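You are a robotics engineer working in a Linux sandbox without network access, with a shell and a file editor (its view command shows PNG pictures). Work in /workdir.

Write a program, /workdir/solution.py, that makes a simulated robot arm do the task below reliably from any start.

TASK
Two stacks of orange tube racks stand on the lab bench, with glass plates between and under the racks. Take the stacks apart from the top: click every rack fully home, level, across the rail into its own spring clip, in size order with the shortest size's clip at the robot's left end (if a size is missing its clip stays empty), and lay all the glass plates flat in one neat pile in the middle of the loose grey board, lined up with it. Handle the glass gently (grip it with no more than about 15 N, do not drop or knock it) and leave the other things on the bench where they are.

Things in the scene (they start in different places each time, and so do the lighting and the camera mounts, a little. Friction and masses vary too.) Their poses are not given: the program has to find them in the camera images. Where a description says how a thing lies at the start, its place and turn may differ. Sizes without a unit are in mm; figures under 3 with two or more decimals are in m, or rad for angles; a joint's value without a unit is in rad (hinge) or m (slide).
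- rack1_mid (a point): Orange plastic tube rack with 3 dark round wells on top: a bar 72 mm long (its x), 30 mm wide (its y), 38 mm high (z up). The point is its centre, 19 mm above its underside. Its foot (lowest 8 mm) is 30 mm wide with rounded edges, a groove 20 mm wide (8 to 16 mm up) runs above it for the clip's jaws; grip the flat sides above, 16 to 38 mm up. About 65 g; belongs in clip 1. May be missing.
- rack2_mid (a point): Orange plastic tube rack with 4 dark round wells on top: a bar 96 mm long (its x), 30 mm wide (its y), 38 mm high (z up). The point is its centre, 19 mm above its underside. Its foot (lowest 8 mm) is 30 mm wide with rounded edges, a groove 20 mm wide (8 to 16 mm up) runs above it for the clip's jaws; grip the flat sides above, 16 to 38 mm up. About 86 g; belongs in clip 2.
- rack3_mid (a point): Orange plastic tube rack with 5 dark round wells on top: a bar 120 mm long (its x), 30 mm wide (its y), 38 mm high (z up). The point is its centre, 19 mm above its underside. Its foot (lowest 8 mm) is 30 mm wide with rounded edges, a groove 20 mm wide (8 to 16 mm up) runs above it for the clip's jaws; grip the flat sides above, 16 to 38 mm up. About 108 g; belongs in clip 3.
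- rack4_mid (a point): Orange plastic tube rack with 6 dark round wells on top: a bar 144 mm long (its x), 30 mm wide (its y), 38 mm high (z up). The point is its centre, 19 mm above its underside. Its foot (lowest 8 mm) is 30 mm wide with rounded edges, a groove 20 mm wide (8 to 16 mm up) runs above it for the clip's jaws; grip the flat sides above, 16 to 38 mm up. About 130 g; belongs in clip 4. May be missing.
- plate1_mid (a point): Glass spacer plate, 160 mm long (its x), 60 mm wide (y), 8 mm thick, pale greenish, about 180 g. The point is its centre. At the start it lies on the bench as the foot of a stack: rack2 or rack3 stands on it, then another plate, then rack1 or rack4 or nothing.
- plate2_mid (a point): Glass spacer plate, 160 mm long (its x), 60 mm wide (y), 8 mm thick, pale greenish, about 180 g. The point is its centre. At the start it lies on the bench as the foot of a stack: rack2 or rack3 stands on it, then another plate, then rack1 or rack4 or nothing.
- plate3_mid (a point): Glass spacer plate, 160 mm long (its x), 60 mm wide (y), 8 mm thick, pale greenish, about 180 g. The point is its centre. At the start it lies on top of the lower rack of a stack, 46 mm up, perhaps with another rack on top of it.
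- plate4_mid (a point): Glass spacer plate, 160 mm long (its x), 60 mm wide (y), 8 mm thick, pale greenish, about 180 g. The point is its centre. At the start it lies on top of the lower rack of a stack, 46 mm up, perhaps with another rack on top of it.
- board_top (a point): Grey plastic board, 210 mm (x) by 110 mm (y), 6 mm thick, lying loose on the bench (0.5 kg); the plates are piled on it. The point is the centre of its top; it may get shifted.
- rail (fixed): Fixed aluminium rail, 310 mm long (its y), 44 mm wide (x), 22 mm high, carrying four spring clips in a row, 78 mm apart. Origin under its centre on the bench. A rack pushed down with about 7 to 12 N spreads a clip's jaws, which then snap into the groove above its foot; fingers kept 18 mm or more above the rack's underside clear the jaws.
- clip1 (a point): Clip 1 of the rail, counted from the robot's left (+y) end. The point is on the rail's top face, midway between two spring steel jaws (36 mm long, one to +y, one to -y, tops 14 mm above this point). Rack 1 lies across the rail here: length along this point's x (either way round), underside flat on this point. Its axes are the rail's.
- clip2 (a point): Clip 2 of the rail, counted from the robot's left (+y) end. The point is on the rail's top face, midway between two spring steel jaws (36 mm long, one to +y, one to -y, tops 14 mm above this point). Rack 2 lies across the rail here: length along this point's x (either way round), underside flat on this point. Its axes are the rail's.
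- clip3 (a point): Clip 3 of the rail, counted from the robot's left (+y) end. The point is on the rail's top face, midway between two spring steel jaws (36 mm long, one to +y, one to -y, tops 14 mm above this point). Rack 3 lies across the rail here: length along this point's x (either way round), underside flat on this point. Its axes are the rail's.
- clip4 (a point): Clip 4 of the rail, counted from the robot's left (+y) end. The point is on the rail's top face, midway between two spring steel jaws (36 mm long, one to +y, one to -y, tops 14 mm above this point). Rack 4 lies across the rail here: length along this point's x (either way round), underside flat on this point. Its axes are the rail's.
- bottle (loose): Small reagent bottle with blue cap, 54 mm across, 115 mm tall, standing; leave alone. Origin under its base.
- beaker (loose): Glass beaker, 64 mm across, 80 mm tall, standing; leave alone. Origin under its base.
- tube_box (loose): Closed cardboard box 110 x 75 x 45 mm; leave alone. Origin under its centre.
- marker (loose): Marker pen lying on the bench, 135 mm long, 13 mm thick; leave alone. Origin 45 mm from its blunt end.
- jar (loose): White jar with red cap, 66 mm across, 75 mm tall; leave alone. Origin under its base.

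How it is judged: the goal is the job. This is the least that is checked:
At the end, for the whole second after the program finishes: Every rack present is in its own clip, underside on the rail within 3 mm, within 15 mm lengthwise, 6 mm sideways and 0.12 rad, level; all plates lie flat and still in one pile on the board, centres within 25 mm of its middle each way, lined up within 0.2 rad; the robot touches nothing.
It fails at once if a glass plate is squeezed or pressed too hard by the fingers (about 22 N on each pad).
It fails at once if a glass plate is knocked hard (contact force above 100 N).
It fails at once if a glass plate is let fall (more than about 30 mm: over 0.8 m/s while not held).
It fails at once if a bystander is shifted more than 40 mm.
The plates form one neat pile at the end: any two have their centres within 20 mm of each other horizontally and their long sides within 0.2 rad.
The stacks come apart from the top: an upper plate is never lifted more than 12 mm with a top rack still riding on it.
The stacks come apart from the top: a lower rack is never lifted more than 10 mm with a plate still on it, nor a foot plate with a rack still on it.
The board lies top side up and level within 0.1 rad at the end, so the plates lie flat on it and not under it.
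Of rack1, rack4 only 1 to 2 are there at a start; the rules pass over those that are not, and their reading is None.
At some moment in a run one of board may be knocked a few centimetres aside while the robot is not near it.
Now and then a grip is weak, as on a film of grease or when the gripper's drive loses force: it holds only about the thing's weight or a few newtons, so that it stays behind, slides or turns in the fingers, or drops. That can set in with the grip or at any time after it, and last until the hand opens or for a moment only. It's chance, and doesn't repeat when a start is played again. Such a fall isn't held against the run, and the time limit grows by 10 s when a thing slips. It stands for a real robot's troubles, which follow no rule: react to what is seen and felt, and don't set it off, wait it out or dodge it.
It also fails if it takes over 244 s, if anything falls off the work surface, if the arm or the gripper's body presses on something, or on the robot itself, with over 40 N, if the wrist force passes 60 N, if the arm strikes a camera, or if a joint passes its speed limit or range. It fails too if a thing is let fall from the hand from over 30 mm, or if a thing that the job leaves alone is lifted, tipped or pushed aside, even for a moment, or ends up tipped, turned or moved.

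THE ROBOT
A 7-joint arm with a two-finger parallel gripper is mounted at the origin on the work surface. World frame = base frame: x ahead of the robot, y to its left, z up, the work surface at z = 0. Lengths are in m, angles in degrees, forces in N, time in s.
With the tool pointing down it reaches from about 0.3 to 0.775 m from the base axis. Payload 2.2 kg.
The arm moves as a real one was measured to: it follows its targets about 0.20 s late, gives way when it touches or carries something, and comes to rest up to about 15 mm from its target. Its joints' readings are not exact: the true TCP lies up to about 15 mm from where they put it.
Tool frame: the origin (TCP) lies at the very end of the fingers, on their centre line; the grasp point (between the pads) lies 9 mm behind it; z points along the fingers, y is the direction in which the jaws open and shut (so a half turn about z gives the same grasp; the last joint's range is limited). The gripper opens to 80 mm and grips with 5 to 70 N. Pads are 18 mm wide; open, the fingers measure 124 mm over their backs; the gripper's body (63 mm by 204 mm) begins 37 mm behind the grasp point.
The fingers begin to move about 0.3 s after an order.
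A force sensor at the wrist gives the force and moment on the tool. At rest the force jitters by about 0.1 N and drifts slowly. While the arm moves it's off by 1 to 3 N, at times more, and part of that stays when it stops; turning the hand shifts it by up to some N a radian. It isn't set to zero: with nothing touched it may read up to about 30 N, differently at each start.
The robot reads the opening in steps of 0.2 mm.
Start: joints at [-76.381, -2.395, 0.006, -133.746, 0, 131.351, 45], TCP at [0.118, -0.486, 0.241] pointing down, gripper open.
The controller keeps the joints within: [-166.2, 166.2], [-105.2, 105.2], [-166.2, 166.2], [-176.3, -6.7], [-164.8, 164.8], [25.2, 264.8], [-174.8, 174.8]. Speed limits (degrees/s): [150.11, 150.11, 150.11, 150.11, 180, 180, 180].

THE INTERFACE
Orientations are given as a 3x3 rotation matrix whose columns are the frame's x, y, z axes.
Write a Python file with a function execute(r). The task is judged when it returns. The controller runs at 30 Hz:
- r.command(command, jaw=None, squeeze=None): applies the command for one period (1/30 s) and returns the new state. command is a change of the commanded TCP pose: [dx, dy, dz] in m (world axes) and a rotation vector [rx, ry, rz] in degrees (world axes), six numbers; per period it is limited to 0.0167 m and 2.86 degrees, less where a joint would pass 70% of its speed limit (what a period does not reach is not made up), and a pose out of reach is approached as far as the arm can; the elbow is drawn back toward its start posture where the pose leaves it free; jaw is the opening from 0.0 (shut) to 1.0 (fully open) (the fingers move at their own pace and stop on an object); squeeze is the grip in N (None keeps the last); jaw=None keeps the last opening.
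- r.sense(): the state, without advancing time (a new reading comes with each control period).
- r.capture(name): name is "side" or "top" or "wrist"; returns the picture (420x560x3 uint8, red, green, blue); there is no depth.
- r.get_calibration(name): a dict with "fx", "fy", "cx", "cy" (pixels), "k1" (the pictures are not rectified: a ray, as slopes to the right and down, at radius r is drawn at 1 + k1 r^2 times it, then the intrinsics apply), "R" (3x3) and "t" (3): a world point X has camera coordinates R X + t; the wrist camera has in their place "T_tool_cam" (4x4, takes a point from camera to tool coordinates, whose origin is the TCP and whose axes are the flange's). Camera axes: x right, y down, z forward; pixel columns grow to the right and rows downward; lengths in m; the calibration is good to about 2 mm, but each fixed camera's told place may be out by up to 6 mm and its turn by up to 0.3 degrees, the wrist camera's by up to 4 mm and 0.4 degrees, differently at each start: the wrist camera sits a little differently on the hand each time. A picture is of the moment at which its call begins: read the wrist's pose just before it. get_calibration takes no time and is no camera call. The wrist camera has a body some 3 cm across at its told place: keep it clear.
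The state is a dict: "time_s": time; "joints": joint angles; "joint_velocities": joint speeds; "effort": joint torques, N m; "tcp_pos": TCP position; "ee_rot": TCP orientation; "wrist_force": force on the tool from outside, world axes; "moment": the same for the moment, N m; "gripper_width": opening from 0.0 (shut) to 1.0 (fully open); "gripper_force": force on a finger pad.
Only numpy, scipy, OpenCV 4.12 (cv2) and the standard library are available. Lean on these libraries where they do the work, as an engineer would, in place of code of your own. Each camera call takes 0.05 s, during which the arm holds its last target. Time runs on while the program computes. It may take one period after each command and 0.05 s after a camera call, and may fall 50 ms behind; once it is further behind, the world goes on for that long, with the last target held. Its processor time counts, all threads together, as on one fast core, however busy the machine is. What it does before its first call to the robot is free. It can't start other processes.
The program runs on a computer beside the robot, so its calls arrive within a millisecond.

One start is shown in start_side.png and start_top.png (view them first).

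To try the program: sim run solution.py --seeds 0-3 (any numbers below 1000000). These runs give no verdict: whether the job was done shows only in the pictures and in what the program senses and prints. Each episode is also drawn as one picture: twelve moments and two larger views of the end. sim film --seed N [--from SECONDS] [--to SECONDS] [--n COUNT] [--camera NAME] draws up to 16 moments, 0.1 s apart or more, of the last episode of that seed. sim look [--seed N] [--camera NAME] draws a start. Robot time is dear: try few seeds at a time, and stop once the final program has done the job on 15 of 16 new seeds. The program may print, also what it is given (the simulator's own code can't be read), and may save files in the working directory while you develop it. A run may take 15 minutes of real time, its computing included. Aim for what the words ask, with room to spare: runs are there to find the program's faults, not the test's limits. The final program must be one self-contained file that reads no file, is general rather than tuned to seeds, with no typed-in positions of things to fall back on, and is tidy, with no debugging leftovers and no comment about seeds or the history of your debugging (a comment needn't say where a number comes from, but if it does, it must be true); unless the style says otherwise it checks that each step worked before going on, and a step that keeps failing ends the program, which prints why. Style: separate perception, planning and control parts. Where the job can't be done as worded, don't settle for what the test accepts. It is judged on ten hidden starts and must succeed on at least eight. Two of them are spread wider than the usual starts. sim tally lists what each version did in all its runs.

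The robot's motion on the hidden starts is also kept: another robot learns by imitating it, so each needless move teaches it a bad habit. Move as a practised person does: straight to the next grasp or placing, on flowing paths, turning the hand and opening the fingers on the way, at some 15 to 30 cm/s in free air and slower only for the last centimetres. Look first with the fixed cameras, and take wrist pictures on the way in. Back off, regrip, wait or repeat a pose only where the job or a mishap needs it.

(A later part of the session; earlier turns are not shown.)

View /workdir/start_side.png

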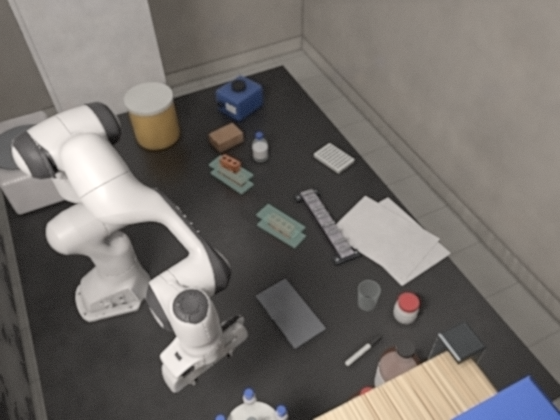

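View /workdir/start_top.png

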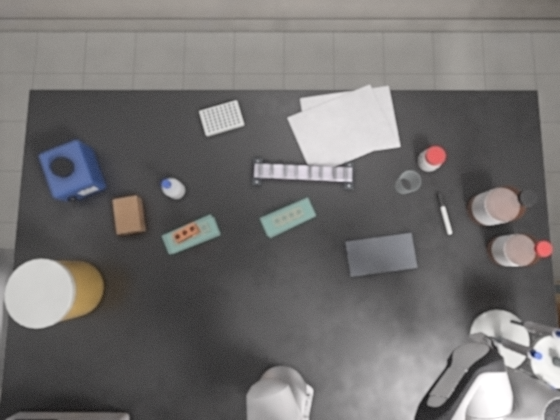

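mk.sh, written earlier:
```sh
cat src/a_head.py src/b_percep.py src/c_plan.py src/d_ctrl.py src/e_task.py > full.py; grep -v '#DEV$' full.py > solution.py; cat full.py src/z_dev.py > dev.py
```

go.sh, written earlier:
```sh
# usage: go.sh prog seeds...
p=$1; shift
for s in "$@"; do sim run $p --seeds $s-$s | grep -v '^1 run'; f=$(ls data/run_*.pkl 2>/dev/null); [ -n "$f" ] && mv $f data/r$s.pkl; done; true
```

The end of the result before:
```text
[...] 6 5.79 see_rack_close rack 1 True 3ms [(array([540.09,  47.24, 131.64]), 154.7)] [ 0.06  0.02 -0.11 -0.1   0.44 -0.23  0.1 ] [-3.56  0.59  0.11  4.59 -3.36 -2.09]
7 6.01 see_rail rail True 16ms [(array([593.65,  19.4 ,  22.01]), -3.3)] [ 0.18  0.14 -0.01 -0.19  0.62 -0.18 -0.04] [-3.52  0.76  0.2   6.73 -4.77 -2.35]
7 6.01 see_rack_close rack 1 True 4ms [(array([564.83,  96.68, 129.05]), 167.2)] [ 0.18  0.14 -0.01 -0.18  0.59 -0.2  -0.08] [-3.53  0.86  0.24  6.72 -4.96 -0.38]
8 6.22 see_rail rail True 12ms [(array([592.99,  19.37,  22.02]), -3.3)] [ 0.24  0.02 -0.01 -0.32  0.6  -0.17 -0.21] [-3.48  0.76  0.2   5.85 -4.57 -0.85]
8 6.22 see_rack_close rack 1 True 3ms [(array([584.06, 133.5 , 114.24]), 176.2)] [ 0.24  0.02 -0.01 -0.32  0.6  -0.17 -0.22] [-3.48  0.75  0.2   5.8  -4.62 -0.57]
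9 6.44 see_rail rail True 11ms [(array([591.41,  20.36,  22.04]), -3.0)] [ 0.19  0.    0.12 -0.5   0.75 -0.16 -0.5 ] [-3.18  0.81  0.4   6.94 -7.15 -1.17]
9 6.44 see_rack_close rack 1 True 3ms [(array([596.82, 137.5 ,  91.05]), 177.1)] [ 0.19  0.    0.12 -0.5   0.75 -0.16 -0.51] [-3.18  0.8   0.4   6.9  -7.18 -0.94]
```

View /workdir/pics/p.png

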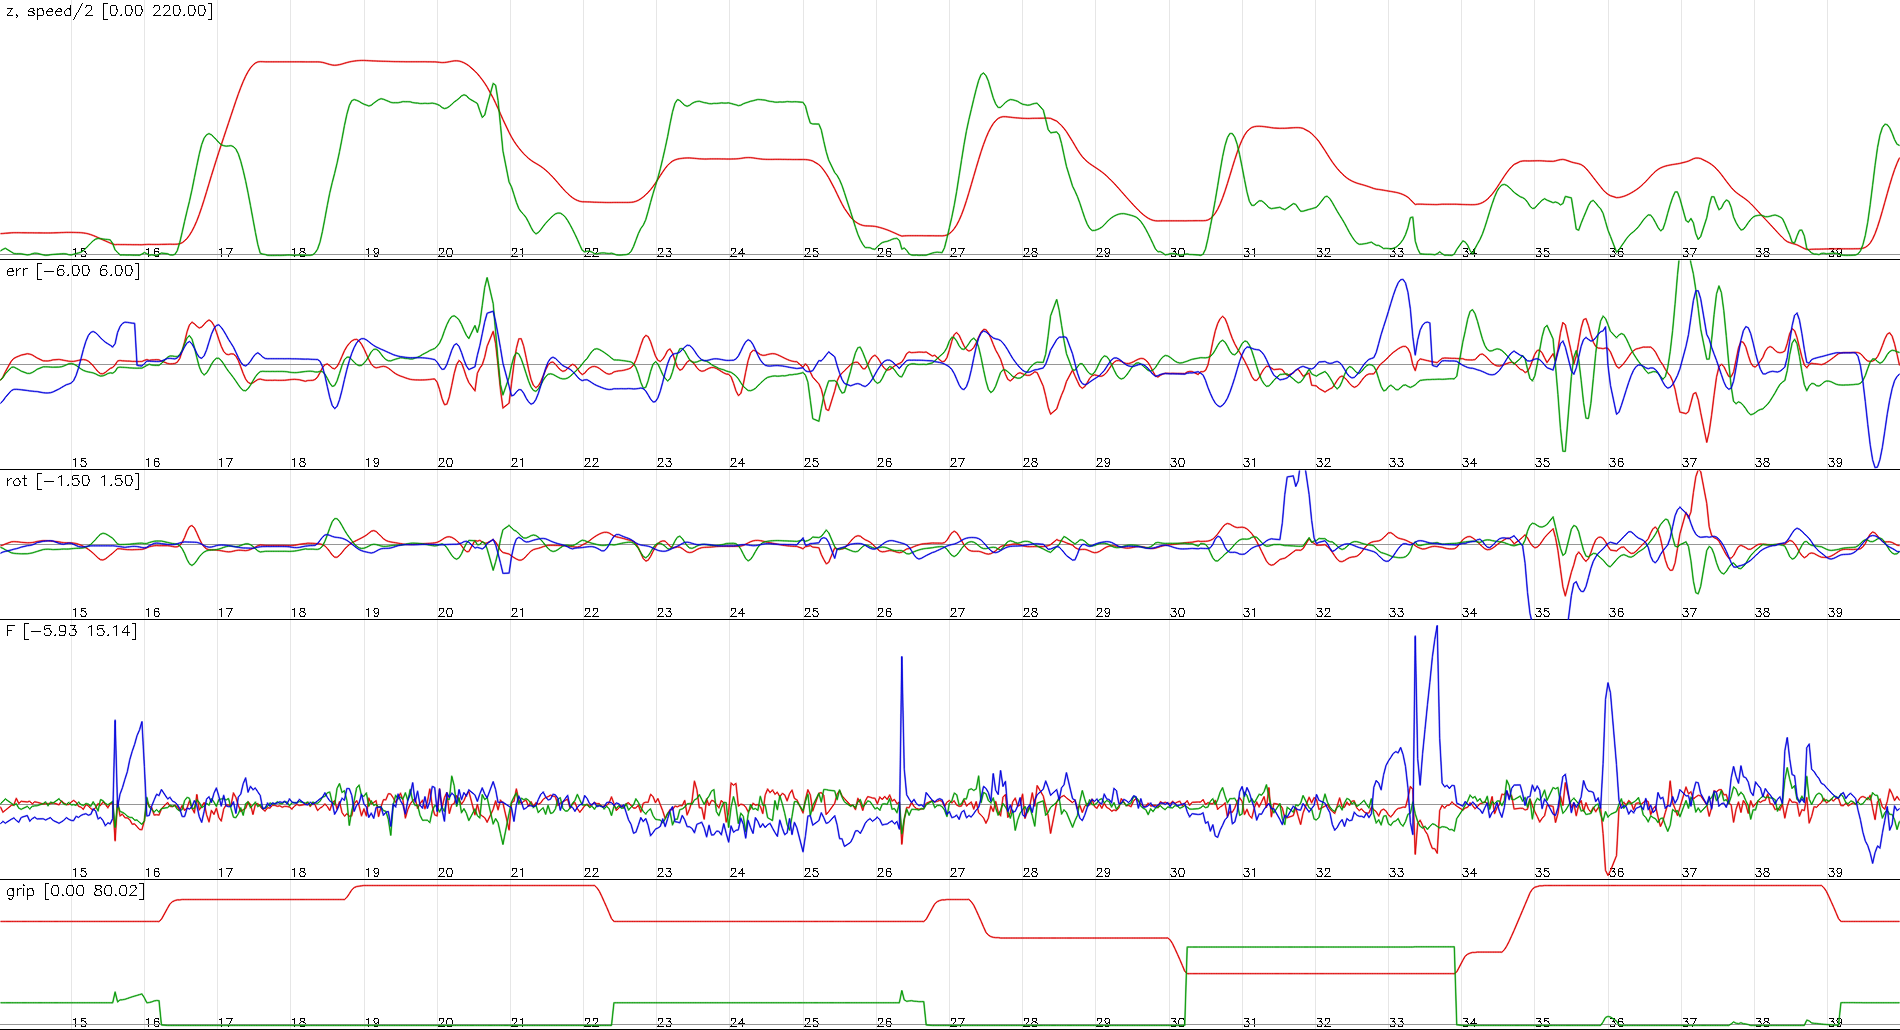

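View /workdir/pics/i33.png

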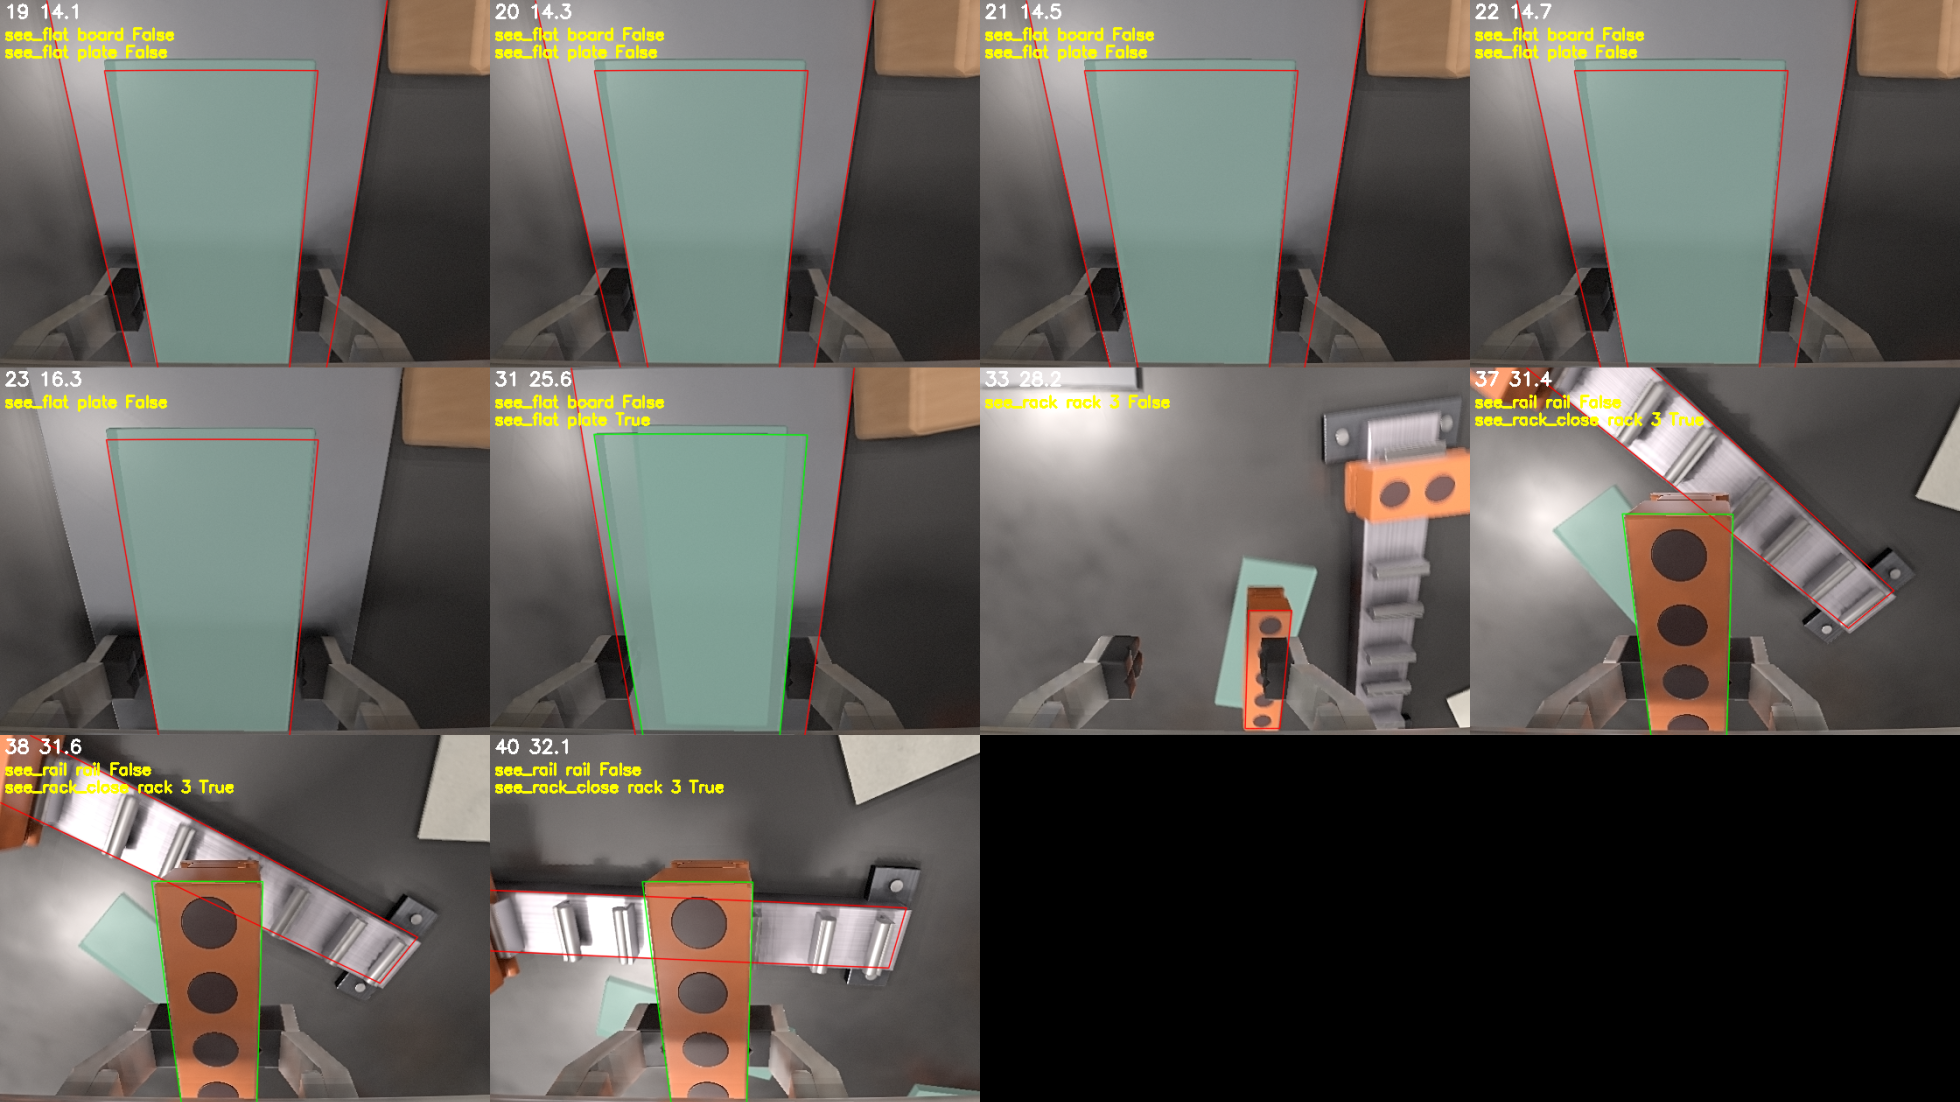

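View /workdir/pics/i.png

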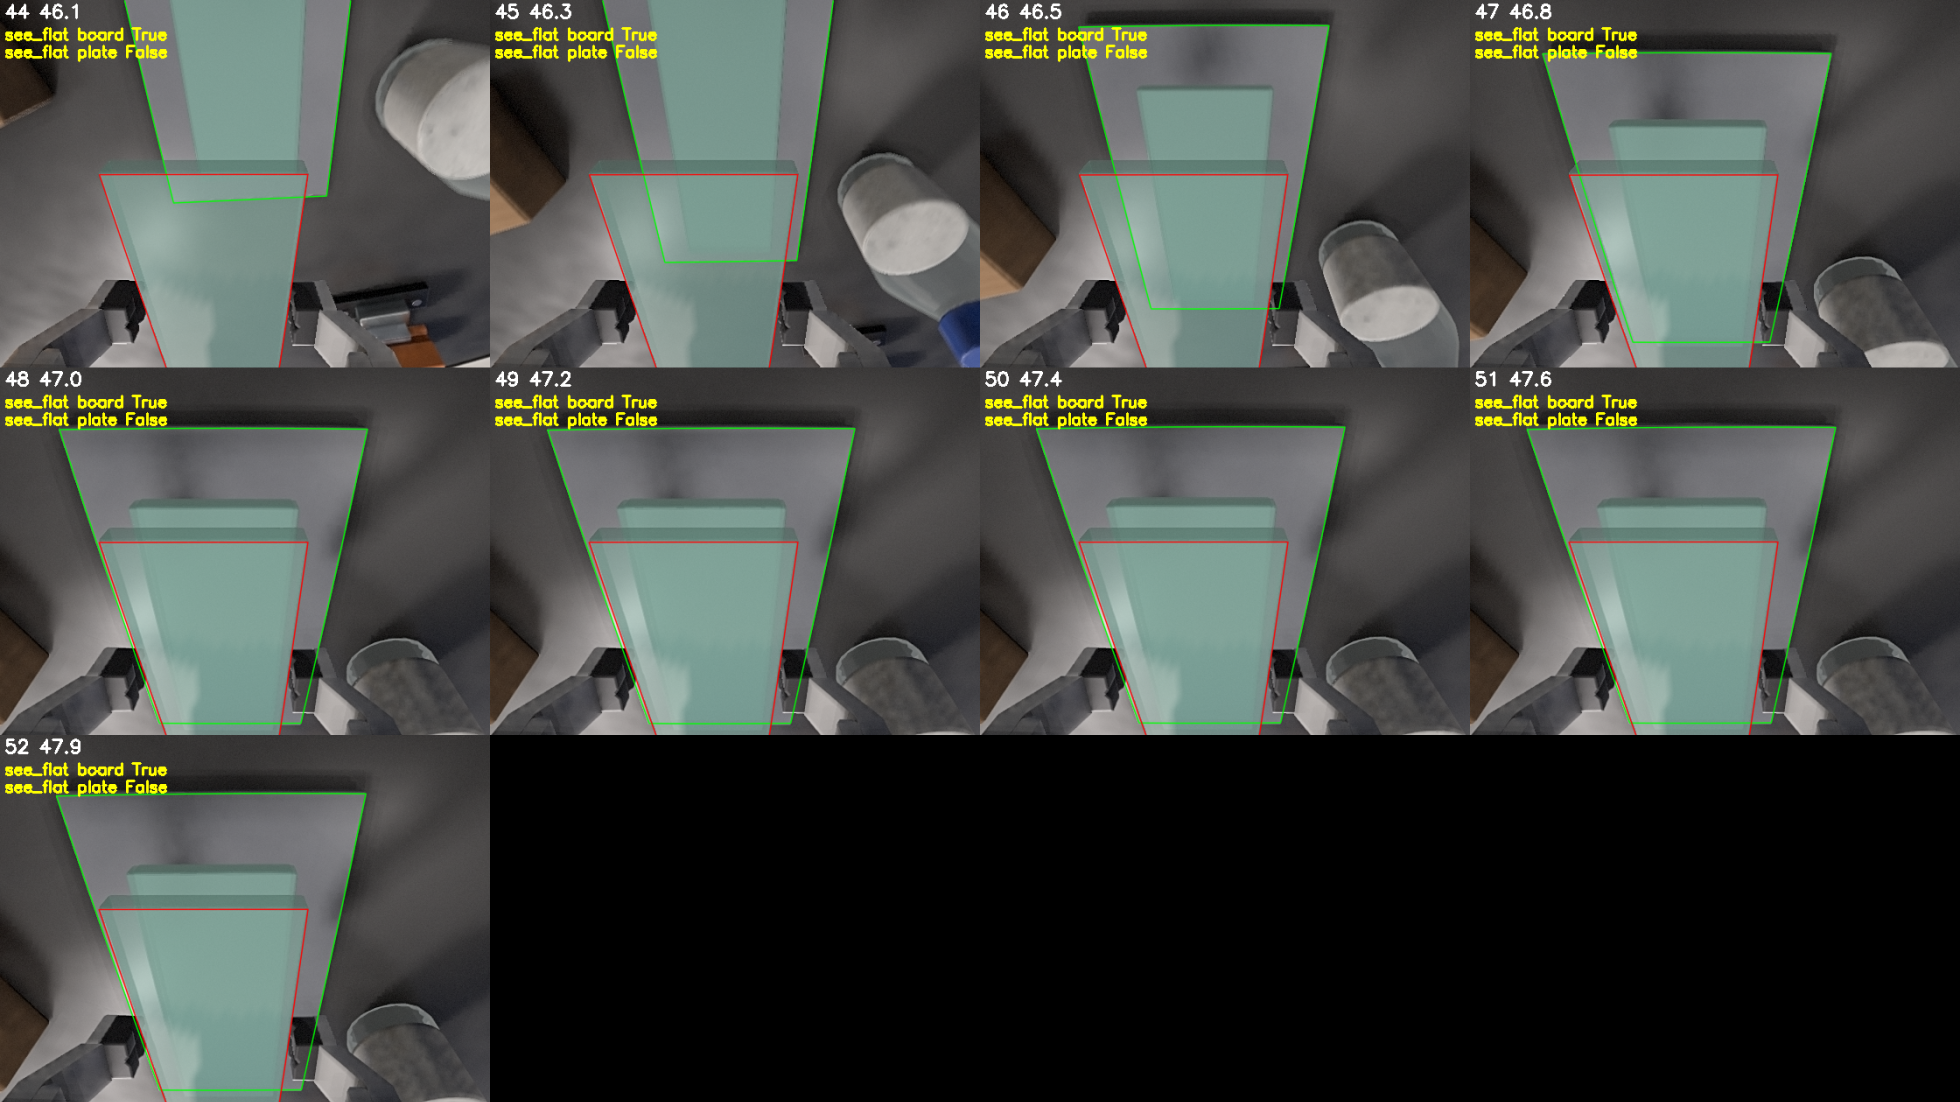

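```bash
cd /workdir && wc -l src/*.py && cat src/a_head.py src/b_percep.py
```

```bash
cd /workdir && cat src/c_plan.py src/d_ctrl.py
```

```bash
cd /workdir && cat src/e_task.py src/z_dev.py; cat mk.sh go.sh an.py dbg.py rp.py
```

```text
  133 src/a_head.py
  628 src/b_percep.py
  235 src/c_plan.py
  163 src/d_ctrl.py
  331 src/e_task.py
    6 src/touch.py
   40 src/z_dev.py
 1536 total
"""Take two stacks of tube racks and glass plates apart: racks into their clips, plates onto the board.

Parts: geometry, perception (fixed-camera survey, wrist-camera tracking with self-calibration),
planning (order, grasps, routes), control (servo loop, gripper, contact) and the task itself.
Units are m, rad, N and s. A thing's frame lies at the centre of its top face, z up.
"""
from collections import deque, namedtuple
from functools import lru_cache
from itertools import product

import cv2
import numpy as np
from scipy.optimize import least_squares
from scipy.spatial.transform import Rotation

cv2.setNumThreads(1)

PLATE = np.array([0.160, 0.060, 0.008])
BOARD = np.array([0.210, 0.110, 0.006])
RAIL = np.array([0.044, 0.310, 0.022])
BOX = np.array([0.110, 0.075, 0.045])
RACK_HEIGHT = 0.038
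RACK = {k: np.array([0.048 + 0.024 * k, 0.030, RACK_HEIGHT]) for k in (1, 2, 3, 4)}
WELL_PITCH, WELL_RISE = 0.024, 0.0008
CLIP_PITCH, JAW_HEIGHT = 0.078, 0.014
BOLTS = [np.array([x, y, -0.0115]) for x in (-0.034, 0.034) for y in (-0.148, 0.148)]
BOLT_RADIUS = 0.004
FULL_OPENING = 0.080


class Failure(Exception):
    """The job cannot go on."""


class Mishap(Exception):
    """A step went wrong and is worth another try."""


# ======================================================================== geometry

def frame(position, yaw=0.0):
    c, s = np.cos(yaw), np.sin(yaw)
    T = np.eye(4)
    T[:2, :2] = [[c, -s], [s, c]]
    T[:3, 3] = position
    return T


def twist(v):
    """The pose given by a shift and a rotation vector."""
    T = np.eye(4)
    T[:3, :3] = cv2.Rodrigues(np.array(v[3:], float))[0]
    T[:3, 3] = v[:3]
    return T


def apply(T, X):
    return np.asarray(X) @ T[:3, :3].T + T[:3, 3]


def gap(A, B):
    """Shift and rotation vector, in the common axes, that take pose B to pose A."""
    return np.r_[A[:3, 3] - B[:3, 3], Rotation.from_matrix(A[:3, :3] @ B[:3, :3].T).as_rotvec()]


def moved(T, v):
    """Pose T after the shift and rotation vector v; undoes gap."""
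    return frame(T[:3, 3] + v[:3]) @ twist(np.r_[0, 0, 0, v[3:]]) @ frame(-T[:3, 3]) @ T


def relative(A, B):
    """Pose B seen from frame A."""
    return np.linalg.solve(A, B)


def carry(A, B):
    """Matrix that expresses a small motion of frame A as a motion of the attached frame B."""
    T = relative(A, B)
    M = np.kron(np.eye(2), T[:3, :3].T)
    M[:3, 3:] = T[:3, :3].T @ np.cross(np.eye(3), T[:3, 3]).T
    return M


def yaw_of(T):
    return np.arctan2(T[1, 0], T[0, 0])


def wrap(angle, period=2 * np.pi):
    return (angle + period / 2) % period - period / 2


def tilt_of(T):
    return np.arccos(np.clip(T[2, 2], -1, 1))


def corners(size):
    """Corners of a box in its own frame: the top four anticlockwise, then the bottom four."""
    top = np.array([[1, -1, 0], [1, 1, 0], [-1, 1, 0], [-1, -1, 0]]) * size / 2
    return np.vstack([top, top - [0, 0, size[2]]])


DOWN = twist([0, 0, 0, np.pi, 0, 0])
HALF_TURN = frame((0, 0, 0), np.pi)


def hand_pose(p):
    """Tool pose of the hand coordinates (x, y, z, yaw, pitch, roll); zero angles point it down."""
    T = frame(p[:3])
    T[:3, :3] = Rotation.from_euler("ZYX", p[3:]).as_matrix()
    return T @ DOWN


def hand_coordinates(T, yaw_near):
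    p = np.r_[T[:3, 3], Rotation.from_matrix((T @ DOWN)[:3, :3]).as_euler("ZYX")]
    p[3] = yaw_near + wrap(p[3] - yaw_near)
    return p


LINKS = [twist([0, 0, 0, alpha * np.pi / 2, 0, 0]) @ frame((a, 0, d)) for a, d, alpha in (
    (0, 0.333, 0), (0, 0, -1), (0, 0.316, 1), (0.0825, 0, 1), (-0.0825, 0.384, -1), (0, 0, 1), (0.088, 0, 1))]
LAST_LINK = frame((0, 0, 0.2192), -np.pi / 4)


def kinematics(q):
    """Tool pose and its Jacobian (world axes) at the joint angles q."""
    T, joints = np.eye(4), []
    for link, angle in zip(LINKS, q):
        T = T @ link @ frame((0, 0, 0), angle)
        joints.append(T)
    T, joints = T @ LAST_LINK, np.array(joints)
    axes = joints[:, :3, 2]
    return T, np.vstack([np.cross(axes, T[:3, 3] - joints[:, :3, 3]).T, axes.T])


# ======================================================================== perception

class Thing:
    """A box-shaped thing. Its pose is in the world, or in the tool frame while it is held."""

    def __init__(self, kind, size, pose, number=None):
        self.kind, self.size, self.pose, self.number = kind, size, pose, number
        self.held, self.sightings, self.mishaps = False, 0, 0

    def __str__(self):
        return f"{self.kind} {self.number}" if self.number else self.kind

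    def identify(self, number):
        self.number, self.size = number, RACK[number]


Obstacle = namedtuple("Obstacle", "x y yaw half_x half_y radius top")


def box_obstacle(pose, size, pad=0.0):
    top = apply(pose, corners(size))[:, 2].max()
    return Obstacle(pose[0, 3], pose[1, 3], yaw_of(pose), size[0] / 2, size[1] / 2, pad, top)


def plan_distance(X, o):
    """Signed distance, seen from above, from the points X to an obstacle."""
    dx, dy = X[..., 0] - o.x, X[..., 1] - o.y
    c, s = np.cos(o.yaw), np.sin(o.yaw)
    a, b = np.abs(c * dx + s * dy) - o.half_x, np.abs(c * dy - s * dx) - o.half_y
    return np.hypot(np.maximum(a, 0), np.maximum(b, 0)) + np.minimum(np.maximum(a, b), 0) - o.radius


class View:
    """One picture: its camera model, colour features and a mask of the pixels that may be used."""

    def __init__(self, image, cal, pose=None, joints=None):
        if pose is None:
            pose = frame(-cal["R"].T @ cal["t"])
            pose[:3, :3] = cal["R"].T
        self.pose, self.joints, self.k1 = pose, joints, cal["k1"]
        self.focal, self.centre = np.array([cal["fx"], cal["fy"]]), np.array([cal["cx"], cal["cy"]])
        few = image[::8, ::8].reshape(-1, 3) + 1.0
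        few /= few.mean(1, keepdims=True)
        neutral = np.ptp(few, axis=1) <= np.quantile(np.ptp(few, axis=1), 0.5)
        r, g, b = cv2.split(cv2.transform(image.astype(np.float32), np.diag(1 / np.median(few[neutral], axis=0))))
        self.grey, self.green, self.blue = (r + g + b) / 3, g - r, b - r
        self.clear = np.ones_like(self.grey)

    @property
    def coloured(self):
        """Equally high on green glass and on orange plastic, zero on anything grey."""
        return 4 * self.green - 3 * self.blue

    def project(self, X):
        P = (X - self.pose[:3, 3]) @ self.pose[:3, :3]
        u = np.clip(P[..., :2] / np.maximum(P[..., 2:], 1e-3), -2.5, 2.5)
        return u * (1 + self.k1 * (u[..., :1] ** 2 + u[..., 1:] ** 2)) * self.focal + self.centre

    def to_plane(self, uv, z):
        drawn = u = (np.asarray(uv, float) - self.centre) / self.focal
        for _ in range(3):
            u = drawn / (1 + self.k1 * (u ** 2).sum(-1, keepdims=True))
        ray = np.concatenate([u, np.ones_like(u[..., :1])], -1) @ self.pose[:3, :3].T
        return self.pose[:3, 3] + ray * (z - self.pose[2, 3]) / ray[..., 2:]

    def hide(self, solids, glass=()):
        """Use every pixel but those behind the solids and on the glass's outlines (convex sets of world points)."""
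        self.clear = np.ones_like(self.grey)
        for i, points in enumerate([*solids, *glass]):
            hull = cv2.convexHull(self.project(points).round().astype(np.int32))
            cv2.polylines(self.clear, [hull], True, 0, 7)
            if i < len(solids):
                cv2.fillConvexPoly(self.clear, hull, 0)


def sample(image, uv):
    return cv2.remap(image, uv.astype(np.float32), None, cv2.INTER_LINEAR)


def grid_points(xs, ys, z):
    return np.stack(np.broadcast_arrays(xs[None], ys[:, None], z), -1)


def gradients(image):
    return cv2.Sobel(image, -1, 1, 0, scale=0.25), cv2.Sobel(image, -1, 0, 1, scale=0.25)


def fan(reach, step):
    """Turns within +-reach degrees, in rad."""
    return np.radians(step * np.arange(-(reach // step), reach // step + 1))


def search_outline(layers, guess, size, span, turns, res, contrast, weakest=0.0, fill=None):
    """Best (score, pose) of a rectangle that is brighter inside, within span and turns of the guess.

    layers are (view, feature) pairs. weakest weights the worst of the four sides;
    fill is the feature level expected inside.
    """
    half = np.round(size[:2] / 2 / res).astype(int)
    free = int(np.ceil(span / res))
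    extent = half + free + 2
    n = int(np.hypot(*extent)) + 1
    axis = np.arange(-n, n + 1) * res
    X = apply(guess, grid_points(axis, axis, 0.0))
    patches = []
    for view, feature in layers:
        uv = view.project(X)
        patches.append(cv2.merge([sample(feature, uv), cv2.erode(sample(view.clear, uv), None)]))

    def cut(image, dx, dy):
        x, y = extent + (dx, dy) - free
        return image[y:y + 2 * free + 1, x:x + 2 * free + 1]

    best = (-np.inf, guess)
    for turn in turns:
        turned = frame((0, 0, 0), turn)
        warp = np.c_[turned[:2, :2], n - turned[:2, :2] @ extent]
        sides = 0
        for patch in patches:
            f, usable = cv2.split(cv2.warpAffine(patch, warp, tuple(2 * extent + 1),
                                                 flags=cv2.INTER_LINEAR | cv2.WARP_INVERSE_MAP))
            gx, gy = gradients(f)
            weight = usable / np.sqrt(gx * gx + gy * gy + contrast ** 2)
            ex, ey = cv2.blur(gx * weight, (1, 2 * half[1] - 1)), cv2.blur(gy * weight, (2 * half[0] - 1, 1))
            sides = sides + np.stack([cut(ex, -half[0], 0), -cut(ex, half[0], 0),
                                      cut(ey, 0, -half[1]), -cut(ey, 0, half[1])])
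            if fill:
                sides = sides + 0.5 * cut(cv2.blur(np.clip(f / fill, 0, 1), tuple(2 * half - 1)), 0, 0)
        _, score, _, at = cv2.minMaxLoc(((1 - weakest) * sides.mean(0) + weakest * sides.min(0)) / len(patches))
        if score > best[0]:
            best = (score, guess @ turned @ frame(np.r_[(np.array(at) - free) * res, 0]))
    return best


def board_feature(view):
    return view.grey + 4 * np.clip(view.blue, -3, 12)


# ---------------------------------------------------------------- survey with the fixed cameras

REACH_XS, REACH_YS = np.arange(0.15, 0.85, 0.004), np.arange(-0.6, 0.6, 0.004)
REACH_MIDDLE = (REACH_XS.mean(), REACH_YS.mean())
SURVEY_ERROR = 0.006


def bench_map(view, feature, z):
    """A feature seen from above on the plane at height z, over the arm's reach."""
    return sample(feature, view.project(grid_points(REACH_XS, REACH_YS, z)))


def map_peak(score):
    _, top, _, (i, j) = cv2.minMaxLoc(score)
    return top, REACH_XS[i], REACH_YS[j]


def polar_kernel(reach):
    n = int(reach / (REACH_XS[1] - REACH_XS[0])) + 1
    y, x = np.mgrid[-n:n + 1, -n:n + 1] * (REACH_XS[1] - REACH_XS[0])
    return np.hypot(x, y), np.arctan2(y, x)


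def survey_rail(views):
    score, pose = search_outline([(v, v.grey) for v in views], frame((*REACH_MIDDLE, RAIL[2])), RAIL,
                                 0.35, fan(60, 2.5), 0.005, 25, weakest=0.3)
    if score < 0.3:
        raise Failure("the rail was not found")
    return Thing("rail", RAIL, pose)


def search_board(view, guess):
    return search_outline([(view, board_feature(view))], guess, BOARD, 0.07, fan(30, 2), 0.003, 10, weakest=0.5)


def survey_board(views):
    score, pose = search_outline([(v, board_feature(v)) for v in views], frame((*REACH_MIDDLE, BOARD[2])), BOARD,
                                 0.5, fan(90, 4), 0.005, 12, weakest=0.5)
    if score < 0.3:
        raise Failure("the board was not found")
    return Thing("board", BOARD, search_board(views[0], pose)[1])


def survey_stacks(views):
    """The two stacks, each a list of things from the bottom up. The hidden lower rack is only guessed."""
    top, layers = views[0], [(v, v.coloured) for v in views]
    step = RACK_HEIGHT + PLATE[2]
    glass = ((top.green > 12) & (top.coloured > 25)).astype(np.float32)
    density = cv2.GaussianBlur(bench_map(top, glass, step + PLATE[2]), (0, 0), 11)
    stacks = []
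    for _ in range(2):
        amount, x, y = map_peak(density)
        if amount < 0.04:
            raise Failure("fewer than two stacks were found")
        _, upper = search_outline(layers, frame((x, y, step + PLATE[2])), PLATE, 0.06, fan(90, 5), 0.004, 25, fill=40)
        _, foot = search_outline(layers, upper @ frame((0, 0, -step)), PLATE, 0.024, fan(39, 3), 0.003, 25, fill=40)
        stack = [Thing("plate", PLATE, foot), Thing("rack", RACK[3], upper @ frame((0, 0, -PLATE[2]))),
                 Thing("plate", PLATE, upper)]
        fits = {k: search_outline([(top, -top.green)], upper @ frame((0, 0, RACK_HEIGHT)), RACK[k],
                                  0.035, fan(48, 4), 0.003, 40, weakest=0.5) for k in (1, 4)}
        number = max(fits, key=lambda k: fits[k][0])
        if fits[number][0] > 0.2:
            stack.append(Thing("rack", RACK[number], fits[number][1], number))
        stacks.append(stack)
        density[plan_distance(grid_points(REACH_XS, REACH_YS, 0.0), box_obstacle(upper, PLATE)) < 0.06] = 0
    return stacks


def survey_cap(views, colour, radius, z):
    """Where both cameras see a disc of the given colour at height z."""
    rho, _ = polar_kernel(radius + 0.02)
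    disc, surround = rho < radius, (rho > radius + 0.006) & (rho < radius + 0.02)
    kernel = disc / disc.sum() - surround / surround.sum()
    return map_peak(np.minimum(*[cv2.filter2D(bench_map(v, np.maximum(colour(v), 0), z), -1, kernel) for v in views]))[1:]


def survey_beaker(views, radius, height, taken):
    """Where both cameras see a colourless rim and base, away from the obstacles already known."""
    rho, angle = polar_kernel(radius + 0.01)
    rim = np.exp(-0.5 * ((rho - radius) / 0.0024) ** 2)
    score = 0
    for view in views:
        feature = cv2.GaussianBlur(view.grey + 2 * view.green, (0, 0), 0.6)
        plain = cv2.erode((np.abs(view.green) < 18).astype(np.float32), None, iterations=3)
        for z in (0.0, height):
            gx, gy = gradients(bench_map(view, feature, z))
            weight = bench_map(view, plain, z) / (gx * gx + gy * gy + 16)
            score = (score + cv2.filter2D((gx * gx - gy * gy) * weight, -1, rim * np.cos(2 * angle))
                     + cv2.filter2D(2 * gx * gy * weight, -1, rim * np.sin(2 * angle)))
    for obstacle in taken:
        score[plan_distance(grid_points(REACH_XS, REACH_YS, 0.0), obstacle) < radius - SURVEY_ERROR] = 0
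    return map_peak(score)[1:]


def survey_bystanders(views, things):
    """Bottle (cap and body), jar, box and beaker as obstacles. The marker is too low to be in the way."""
    def cylinder(at, radius, top):
        return Obstacle(*at, 0.0, 0.0, 0.0, radius + SURVEY_ERROR, top)

    bottle = survey_cap(views, lambda v: v.blue, 0.013, 0.110)
    jar = survey_cap(views, lambda v: -v.green - 1.5 * np.abs(v.green - v.blue), 0.033, 0.073)
    _, box = search_outline([(v, np.maximum(-v.blue, 0)) for v in views], frame((*REACH_MIDDLE, BOX[2])), BOX,
< truncated lines 383-483 >
...]
    for contour, (_, _, _, parent) in zip(contours, tree[0] if contours else []):
        if parent >= 0 and len(contour) > 30:
            rim = (1000 * view.to_plane(contour[:, 0], z)[:, :2]).astype(np.float32)
            centre, (short, long), _ = cv2.fitEllipse(rim)
            if short > 0.7 * long and abs(cv2.contourArea(rim) / (np.pi / 4 * short * long) - 1) < 0.06:
                centres.append([centre[0] / 1000, centre[1] / 1000, z])
                sizes.append((short + long) / 2000)
    return np.reshape(centres, (-1, 3)), np.array(sizes)


def well_marks(view, row, number):
    """Marks for a row of wells, given in order from the rack's +x end."""
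    points = np.array([[((number + 1) / 2 - i) * WELL_PITCH, 0, WELL_RISE] for i in range(len(row))])
    return Marks(np.repeat(points, 2, axis=0), np.repeat(view.project(row), 2, axis=0), np.tile(np.eye(2), (len(row), 1)))


def flat_feature(view, thing):
    """The feature in which a plate or the board stands out, and the least step at its edge."""
    return (view.green, 1.5) if thing.kind == "plate" else (board_feature(view), 3.5)


def well_rows(centres, sizes):
    """The wells grouped into straight rows of neighbours."""
    rows, left = [], set(range(len(centres)))
    while left:
        group = [left.pop()]
        for i in group:
            near = {j for j in left if 1.1 < np.linalg.norm(centres[i] - centres[j]) / sizes[i] < 2.1}
            left -= near
            group += near
        if len(group) > 1:
            row = centres[group]
            axis = np.linalg.svd(row - row.mean(axis=0))[2][0]
            rows.append(row[np.argsort(row @ axis)])
    return rows


# ---------------------------------------------------------------- tracking and self-calibration

Fit = namedtuple("Fit", "delta covariance pose")
SETTLED = np.array([0.0028, 0.002, 0.005, 0.005, 0.03, 0.02])
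SURVEYED = np.array([0.006, 0.006, 0.0002, 0.001, 0.001, 0.03])
LOOSE = np.array([0.02, 0.02, 0.0005, 0.004, 0.004, 0.3])
FALLEN = np.array([0.02, 0.02, 0.01, 0.1, 0.1, 0.3])
GRIPPED = np.array([0.008, 0.0003, 0.004, 0.006, 0.1, 0.006])


class Tracker:
    """Kalman filter over the joints' offsets, the wrist camera's seat and the poses of things."""

    PICTURE_NOISE = np.diag(np.square([0.0003] * 3 + [0.002] * 3))

    def __init__(self, cal):
        self.cal = cal
        self.offsets, self.mount = np.zeros(7), np.array(cal["T_tool_cam"])
        self.covariance = np.diag(np.square([0.012] * 7 + [0.003] * 3 + [0.007] * 3))
        self.slots = {}

    def tool(self, joints):
        return kinematics(joints + self.offsets)[0]

    def view(self, image, joints):
        return View(image, self.cal, self.tool(joints) @ self.mount, joints)

    def world_pose(self, thing, joints):
        return self.tool(joints) @ thing.pose if thing.held else thing.pose

    def put(self, thing, pose, sigma, held=False):
        """Start a thing's estimate afresh."""
        if thing not in self.slots:
            self.slots[thing] = slice(len(self.covariance), len(self.covariance) + 6)
            self.covariance = np.pad(self.covariance, (0, 6))
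        slot = self.slots[thing]
        self.covariance[slot], self.covariance[:, slot] = 0, 0
        self.covariance[slot, slot] = np.diag(np.square(sigma))
        thing.pose, thing.held, thing.sightings = pose, held, 0

    def loosen(self, thing, sigma):
        self.covariance[self.slots[thing], self.slots[thing]] += np.diag(np.square(sigma))

    def predict(self, thing, joints):
        """A thing's world pose, how it seems to move with the filter's state, and its uncertainty."""
        tool, jacobian = kinematics(joints + self.offsets)
        pose = tool @ thing.pose if thing.held else thing.pose
        H = np.zeros((6, len(self.covariance)))
        if not thing.held:
            H[:, :7] = -carry(frame(tool[:3, 3]), pose) @ jacobian
        H[:, 7:13] = -carry(tool @ self.mount, pose)
        H[:, self.slots[thing]] = np.eye(6)
        return pose, H, H @ self.covariance @ H.T + self.PICTURE_NOISE

    def spread(self, thing, joints):
        """Standard deviations of a thing's pose relative to the camera."""
        return np.sqrt(np.diag(self.predict(thing, joints)[2]))

    def fit(self, view, thing, marks, start, robust=True):
        """The pose near start that best suits both the marks and the filter; changes nothing."""
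        pose, _, S = self.predict(thing, view.joints)
        root = np.linalg.cholesky(S)
        noise = 0.45 * np.sqrt(max(len(marks.points) / 8, 1))
        first = np.linalg.solve(root, gap(relative(pose, start), np.eye(4)))

        def residuals(change):
            w = first + change
            e = mark_errors(view, pose @ twist(root @ w), marks)
            return np.r_[(np.sign(e) * np.sqrt(np.log1p(e * e)) if robust else e) / noise, w]

        result = least_squares(residuals, np.zeros(6), method="lm", max_nfev=100, xtol=1e-3, ftol=1e-4)
        delta = root @ (first + result.x)
        return Fit(delta, root @ np.linalg.inv(result.jac.T @ result.jac) @ root.T, pose @ twist(delta))

    def accept(self, view, thing, fit):
        """Update the filter with a fit, unless that is implausible."""
        _, H, S = self.predict(thing, view.joints)
        if fit.delta @ np.linalg.solve(S, fit.delta) > 40:
            return False
        gain = np.linalg.solve(S, H @ self.covariance).T
        change = gain @ fit.delta
        self.covariance -= gain @ (S - fit.covariance) @ gain.T
        self.covariance = (self.covariance + self.covariance.T) / 2
        self.offsets = self.offsets + change[:7]
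        self.mount = self.mount @ twist(change[7:13])
        for other, slot in self.slots.items():
            other.pose = other.pose @ twist(change[slot])
        view.pose = self.tool(view.joints) @ self.mount
        thing.sightings += 1
        return True


class Eyes:
    """Measures things in wrist pictures. Each see_... method tells whether it succeeded."""

    def __init__(self, tracker):
        self.tracker = tracker
        self.fingers = Thing("fingers", None, np.eye(4))
        tracker.put(self.fingers, np.eye(4), [0.0004, 0.0003, 0.0004, 0.01, 0.01, 0.01], held=True)

    def see_fingers(self, view, opening):
        """Calibrates the camera's seat on the hand."""
        tool, feature = self.tracker.tool(view.joints), 100 * np.log(view.grey + 10)
        seams, tips = pad_edges(opening)
        reach = np.arange(-7, 8) * 0.0008
        shifts = np.array(list(product(reach, repeat=3)))
        scores = edge_scores(view, feature, tool, seams, shifts, 30) + \
            0.3 * edge_scores(view, feature, tool, tips, shifts, 30, signed=False)
        pose = tool @ frame(shifts[scores.argmax()])
        for _ in range(2):
            marks = join([find_edges(view, feature, pose, seams, 2, 12)[0],
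                          find_edges(view, feature, pose, tips, 2, 12, signed=False)[0]])
            fit = self.tracker.fit(view, self.fingers, marks, pose)
            pose = fit.pose
        good = (np.abs(mark_errors(view, pose, marks)) < 0.8).sum() > 0.6 * len(seams.points)
        return good and self.tracker.accept(view, self.fingers, fit)

    def fit_outline(self, view, thing, start, reaches):
        """Fit of a flat thing's outline (None unless an end and a side match), and whether any edge is missing."""
        feature, contrast = flat_feature(view, thing)
        pose, fit = start, None
        for reach in reaches:
            sides = silhouette(thing.size, relative(pose, view.pose)[:3, 3])
            found = [find_edges(view, feature, pose, side, reach, contrast) for side in sides]
            marks = join([m for m, _ in found])
            if len(marks.points) < 16:
                break
            fit = self.tracker.fit(view, thing, marks, pose)
            pose = fit.pose
        matched = np.array([(np.abs(mark_errors(view, pose, m)) < 1.2).sum() for m, _ in found])
        in_view = np.array([n for _, n in found])
        seen = matched > np.maximum(0.5 * in_view, 5)
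        good = seen[0::2].any() and seen[1::2].any() and matched.sum() > 0.65 * in_view.sum()
        return fit if good else None, np.any(~seen & (in_view > 10))

    def see_flat(self, view, thing, span=0.0, turn=0):
        """A plate or the board: close to where it is expected, or else within span and turn degrees."""
        tracker = self.tracker
        pose, spread = tracker.world_pose(thing, view.joints), tracker.spread(thing, view.joints)
        if not span or spread[:2].max() < 0.003:
            fit, missing = self.fit_outline(view, thing, pose, (8, 4, 2))
            if fit and tracker.accept(view, thing, fit):
                return True
            if not span or not (fit or missing):
                return False
        feature, contrast = flat_feature(view, thing)
        heights = (0,) if spread[2] < 0.002 else (-1.2 * spread[2], 0, 1.2 * spread[2])
        _, start = max((search_outline([(view, feature)], pose @ frame((0, 0, dz)), thing.size, span, fan(turn, 2.5),
                                       0.002, 2 * contrast) for dz in heights), key=lambda found: found[0])
        before = tracker.covariance.copy()
        tracker.loosen(thing, LOOSE * [1, 1, 0, 0, 0, 1])
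        fit, _ = self.fit_outline(view, thing, start, (5, 3, 2))
        if fit and tracker.accept(view, thing, fit):
            return True
        tracker.covariance = before
        return False

    def see_rack(self, view, rack, numbers, span=0.05):
        """A standing rack whose wells are all in view; tells its size from among the given numbers."""
        pose = rack.pose
        for row in well_rows(*find_wells(view, pose[2, 3] + WELL_RISE)):
            number, axis = len(row) - 2, row[-1] - row[0]
            pitch = np.linalg.norm(axis) / (len(row) - 1)
            if number not in numbers or np.linalg.norm(row.mean(axis=0) - pose[:3, 3]) > span:
                continue
            beyond = view.project(row[[0, -1]] + np.outer([-1, 1], axis) / (len(row) - 1) * 1.4)
            if len(numbers) > 1 and number < max(numbers) and sample(view.clear, beyond[None]).min() < 0.99:
                continue
            row = row[::-1] if axis @ pose[:3, 0] > 0 else row
            eye, axis = view.pose[:3, 3], row[0] - row[-1]
            start = frame(eye + (row.mean(axis=0) - eye) * WELL_PITCH / pitch - [0, 0, WELL_RISE],
                          np.arctan2(axis[1], axis[0]))
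            if start[2, 3] < RACK_HEIGHT - 0.008:
                continue
            if span > 0.1:
                self.tracker.put(rack, start, FALLEN * [1, 1, 1, 0.01, 1, 1])
            if self.fit_wells(view, rack, well_marks(view, row, number), start):
                rack.identify(number)
                return True
        return False

    def see_rack_close(self, view, rack):
        """A rack between the fingers, of which only the wells on the camera's side are in view."""
        pose = self.tracker.world_pose(rack, view.joints)
        for row in well_rows(*find_wells(view, pose[2, 3] + WELL_RISE)):
            local = apply(np.linalg.inv(pose), row)
            if np.abs(local[:, 1]).max() < 0.012 and len(row) <= rack.number + 2:
                ahead = 1 if relative(pose, view.pose)[0, 3] > 0 else -1
                marks = well_marks(view, row[np.argsort(-ahead * local[:, 0])], rack.number)
                return self.fit_wells(view, rack, marks._replace(points=marks.points * [ahead, 1, 1]), pose)
        return False

    def fit_wells(self, view, rack, marks, start):
        fit = self.tracker.fit(view, rack, marks, start, robust=False)
        return np.abs(mark_errors(view, fit.pose, marks)).max() < 2.0 and self.tracker.accept(view, rack, fit)

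    def see_rail(self, view, rail):
        """The rail, by its long edges and its bolts; these may be hidden once it is well known."""
        reach = np.minimum(3 * self.tracker.spread(rail, view.joints)[:2] + 0.002, 0.025)
        shifts = grid_points(*(np.arange(-r, r, 0.0008) for r in reach), 0.0).reshape(-1, 3)
        bolts, found = [], []
        for centre in BOLTS:
            if sample(view.clear, view.project(apply(rail.pose, [[centre]]))).item() > 0.99:
                rim = ring(centre, BOLT_RADIUS)
                scores = edge_scores(view, view.grey, rail.pose, rim, shifts, 20)
                if scores.max() > 0.62:
                    found.append(shifts[scores.argmax()])
                    bolts.append(find_edges(view, view.grey, rail.pose @ frame(found[-1]), rim, 2, 8)[0])
        pose = rail.pose
        if bolts:
            pose = self.tracker.fit(view, rail, join(bolts), pose @ frame(np.mean(found, axis=0)), robust=False).pose
        elif reach.max() > 0.006:
            return False
        c = corners(RAIL)
        edges = join([segment(c[0], c[1], 0.006), segment(c[2], c[3], 0.006)])
        for pixels in (4, 2):
            sides, in_view = find_edges(view, view.grey, pose, edges, pixels, 10)
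            fit = self.tracker.fit(view, rail, join(bolts + [sides]), pose)
            pose = fit.pose
        good = (np.abs(mark_errors(view, pose, sides)) < 1.2).sum() > max(0.4 * in_view, 6)
        good = good and all(np.median(np.abs(mark_errors(view, pose, bolt))) < 1.5 for bolt in bolts)
        return good and self.tracker.accept(view, rail, fit)

    def see_fallen_plate(self, view, plate, spot, others):
        """A plate lying flat or aslant anywhere around a spot, and not one of the other plates."""
        def search(guess, span, turns, res):
            return search_outline([(view, view.green)], guess, PLATE, span, turns, res, 4, weakest=0.3)

        flat = sorted((search(frame((*spot, z)), 0.12, fan(90, 5), 0.004) for z in np.arange(0.008, 0.08, 0.012)),
                      key=lambda found: -found[0])
        for _, guess in flat[:3]:
            slants = product((-0.008, 0, 0.008), (-0.2, 0, 0.2), (-0.3, -0.15, 0, 0.15, 0.3))
            _, start = max((search(guess @ twist([0, 0, dz, roll, pitch, 0]), 0.02, fan(8, 4), 0.003)
                            for dz, roll, pitch in slants), key=lambda found: found[0])
            self.tracker.put(plate, start, FALLEN)
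            fit, _ = self.fit_outline(view, plate, start, (10, 6, 3, 2))
            if fit and not any(np.all(np.abs(gap(fit.pose, t.pose)[:3]) < (0.01, 0.01, 0.004)) for t in others):
                return self.tracker.accept(view, plate, fit)
        return False

    def peek(self, view, rack, numbers):
        """Improve the guess of the rack that shows through an upper plate."""
        fits = {k: search_outline([(view, -view.green)], rack.pose, RACK[k], 0.03, fan(45, 3), 0.002, 5, weakest=0.5)
                for k in numbers}
        best, *others = sorted(fits, key=lambda k: -fits[k][0])
        if fits[best][0] > 0.4:
            rack.pose = fits[best][1]
            if all(fits[k][0] < 0.7 * fits[best][0] for k in others):
                rack.identify(best)
```

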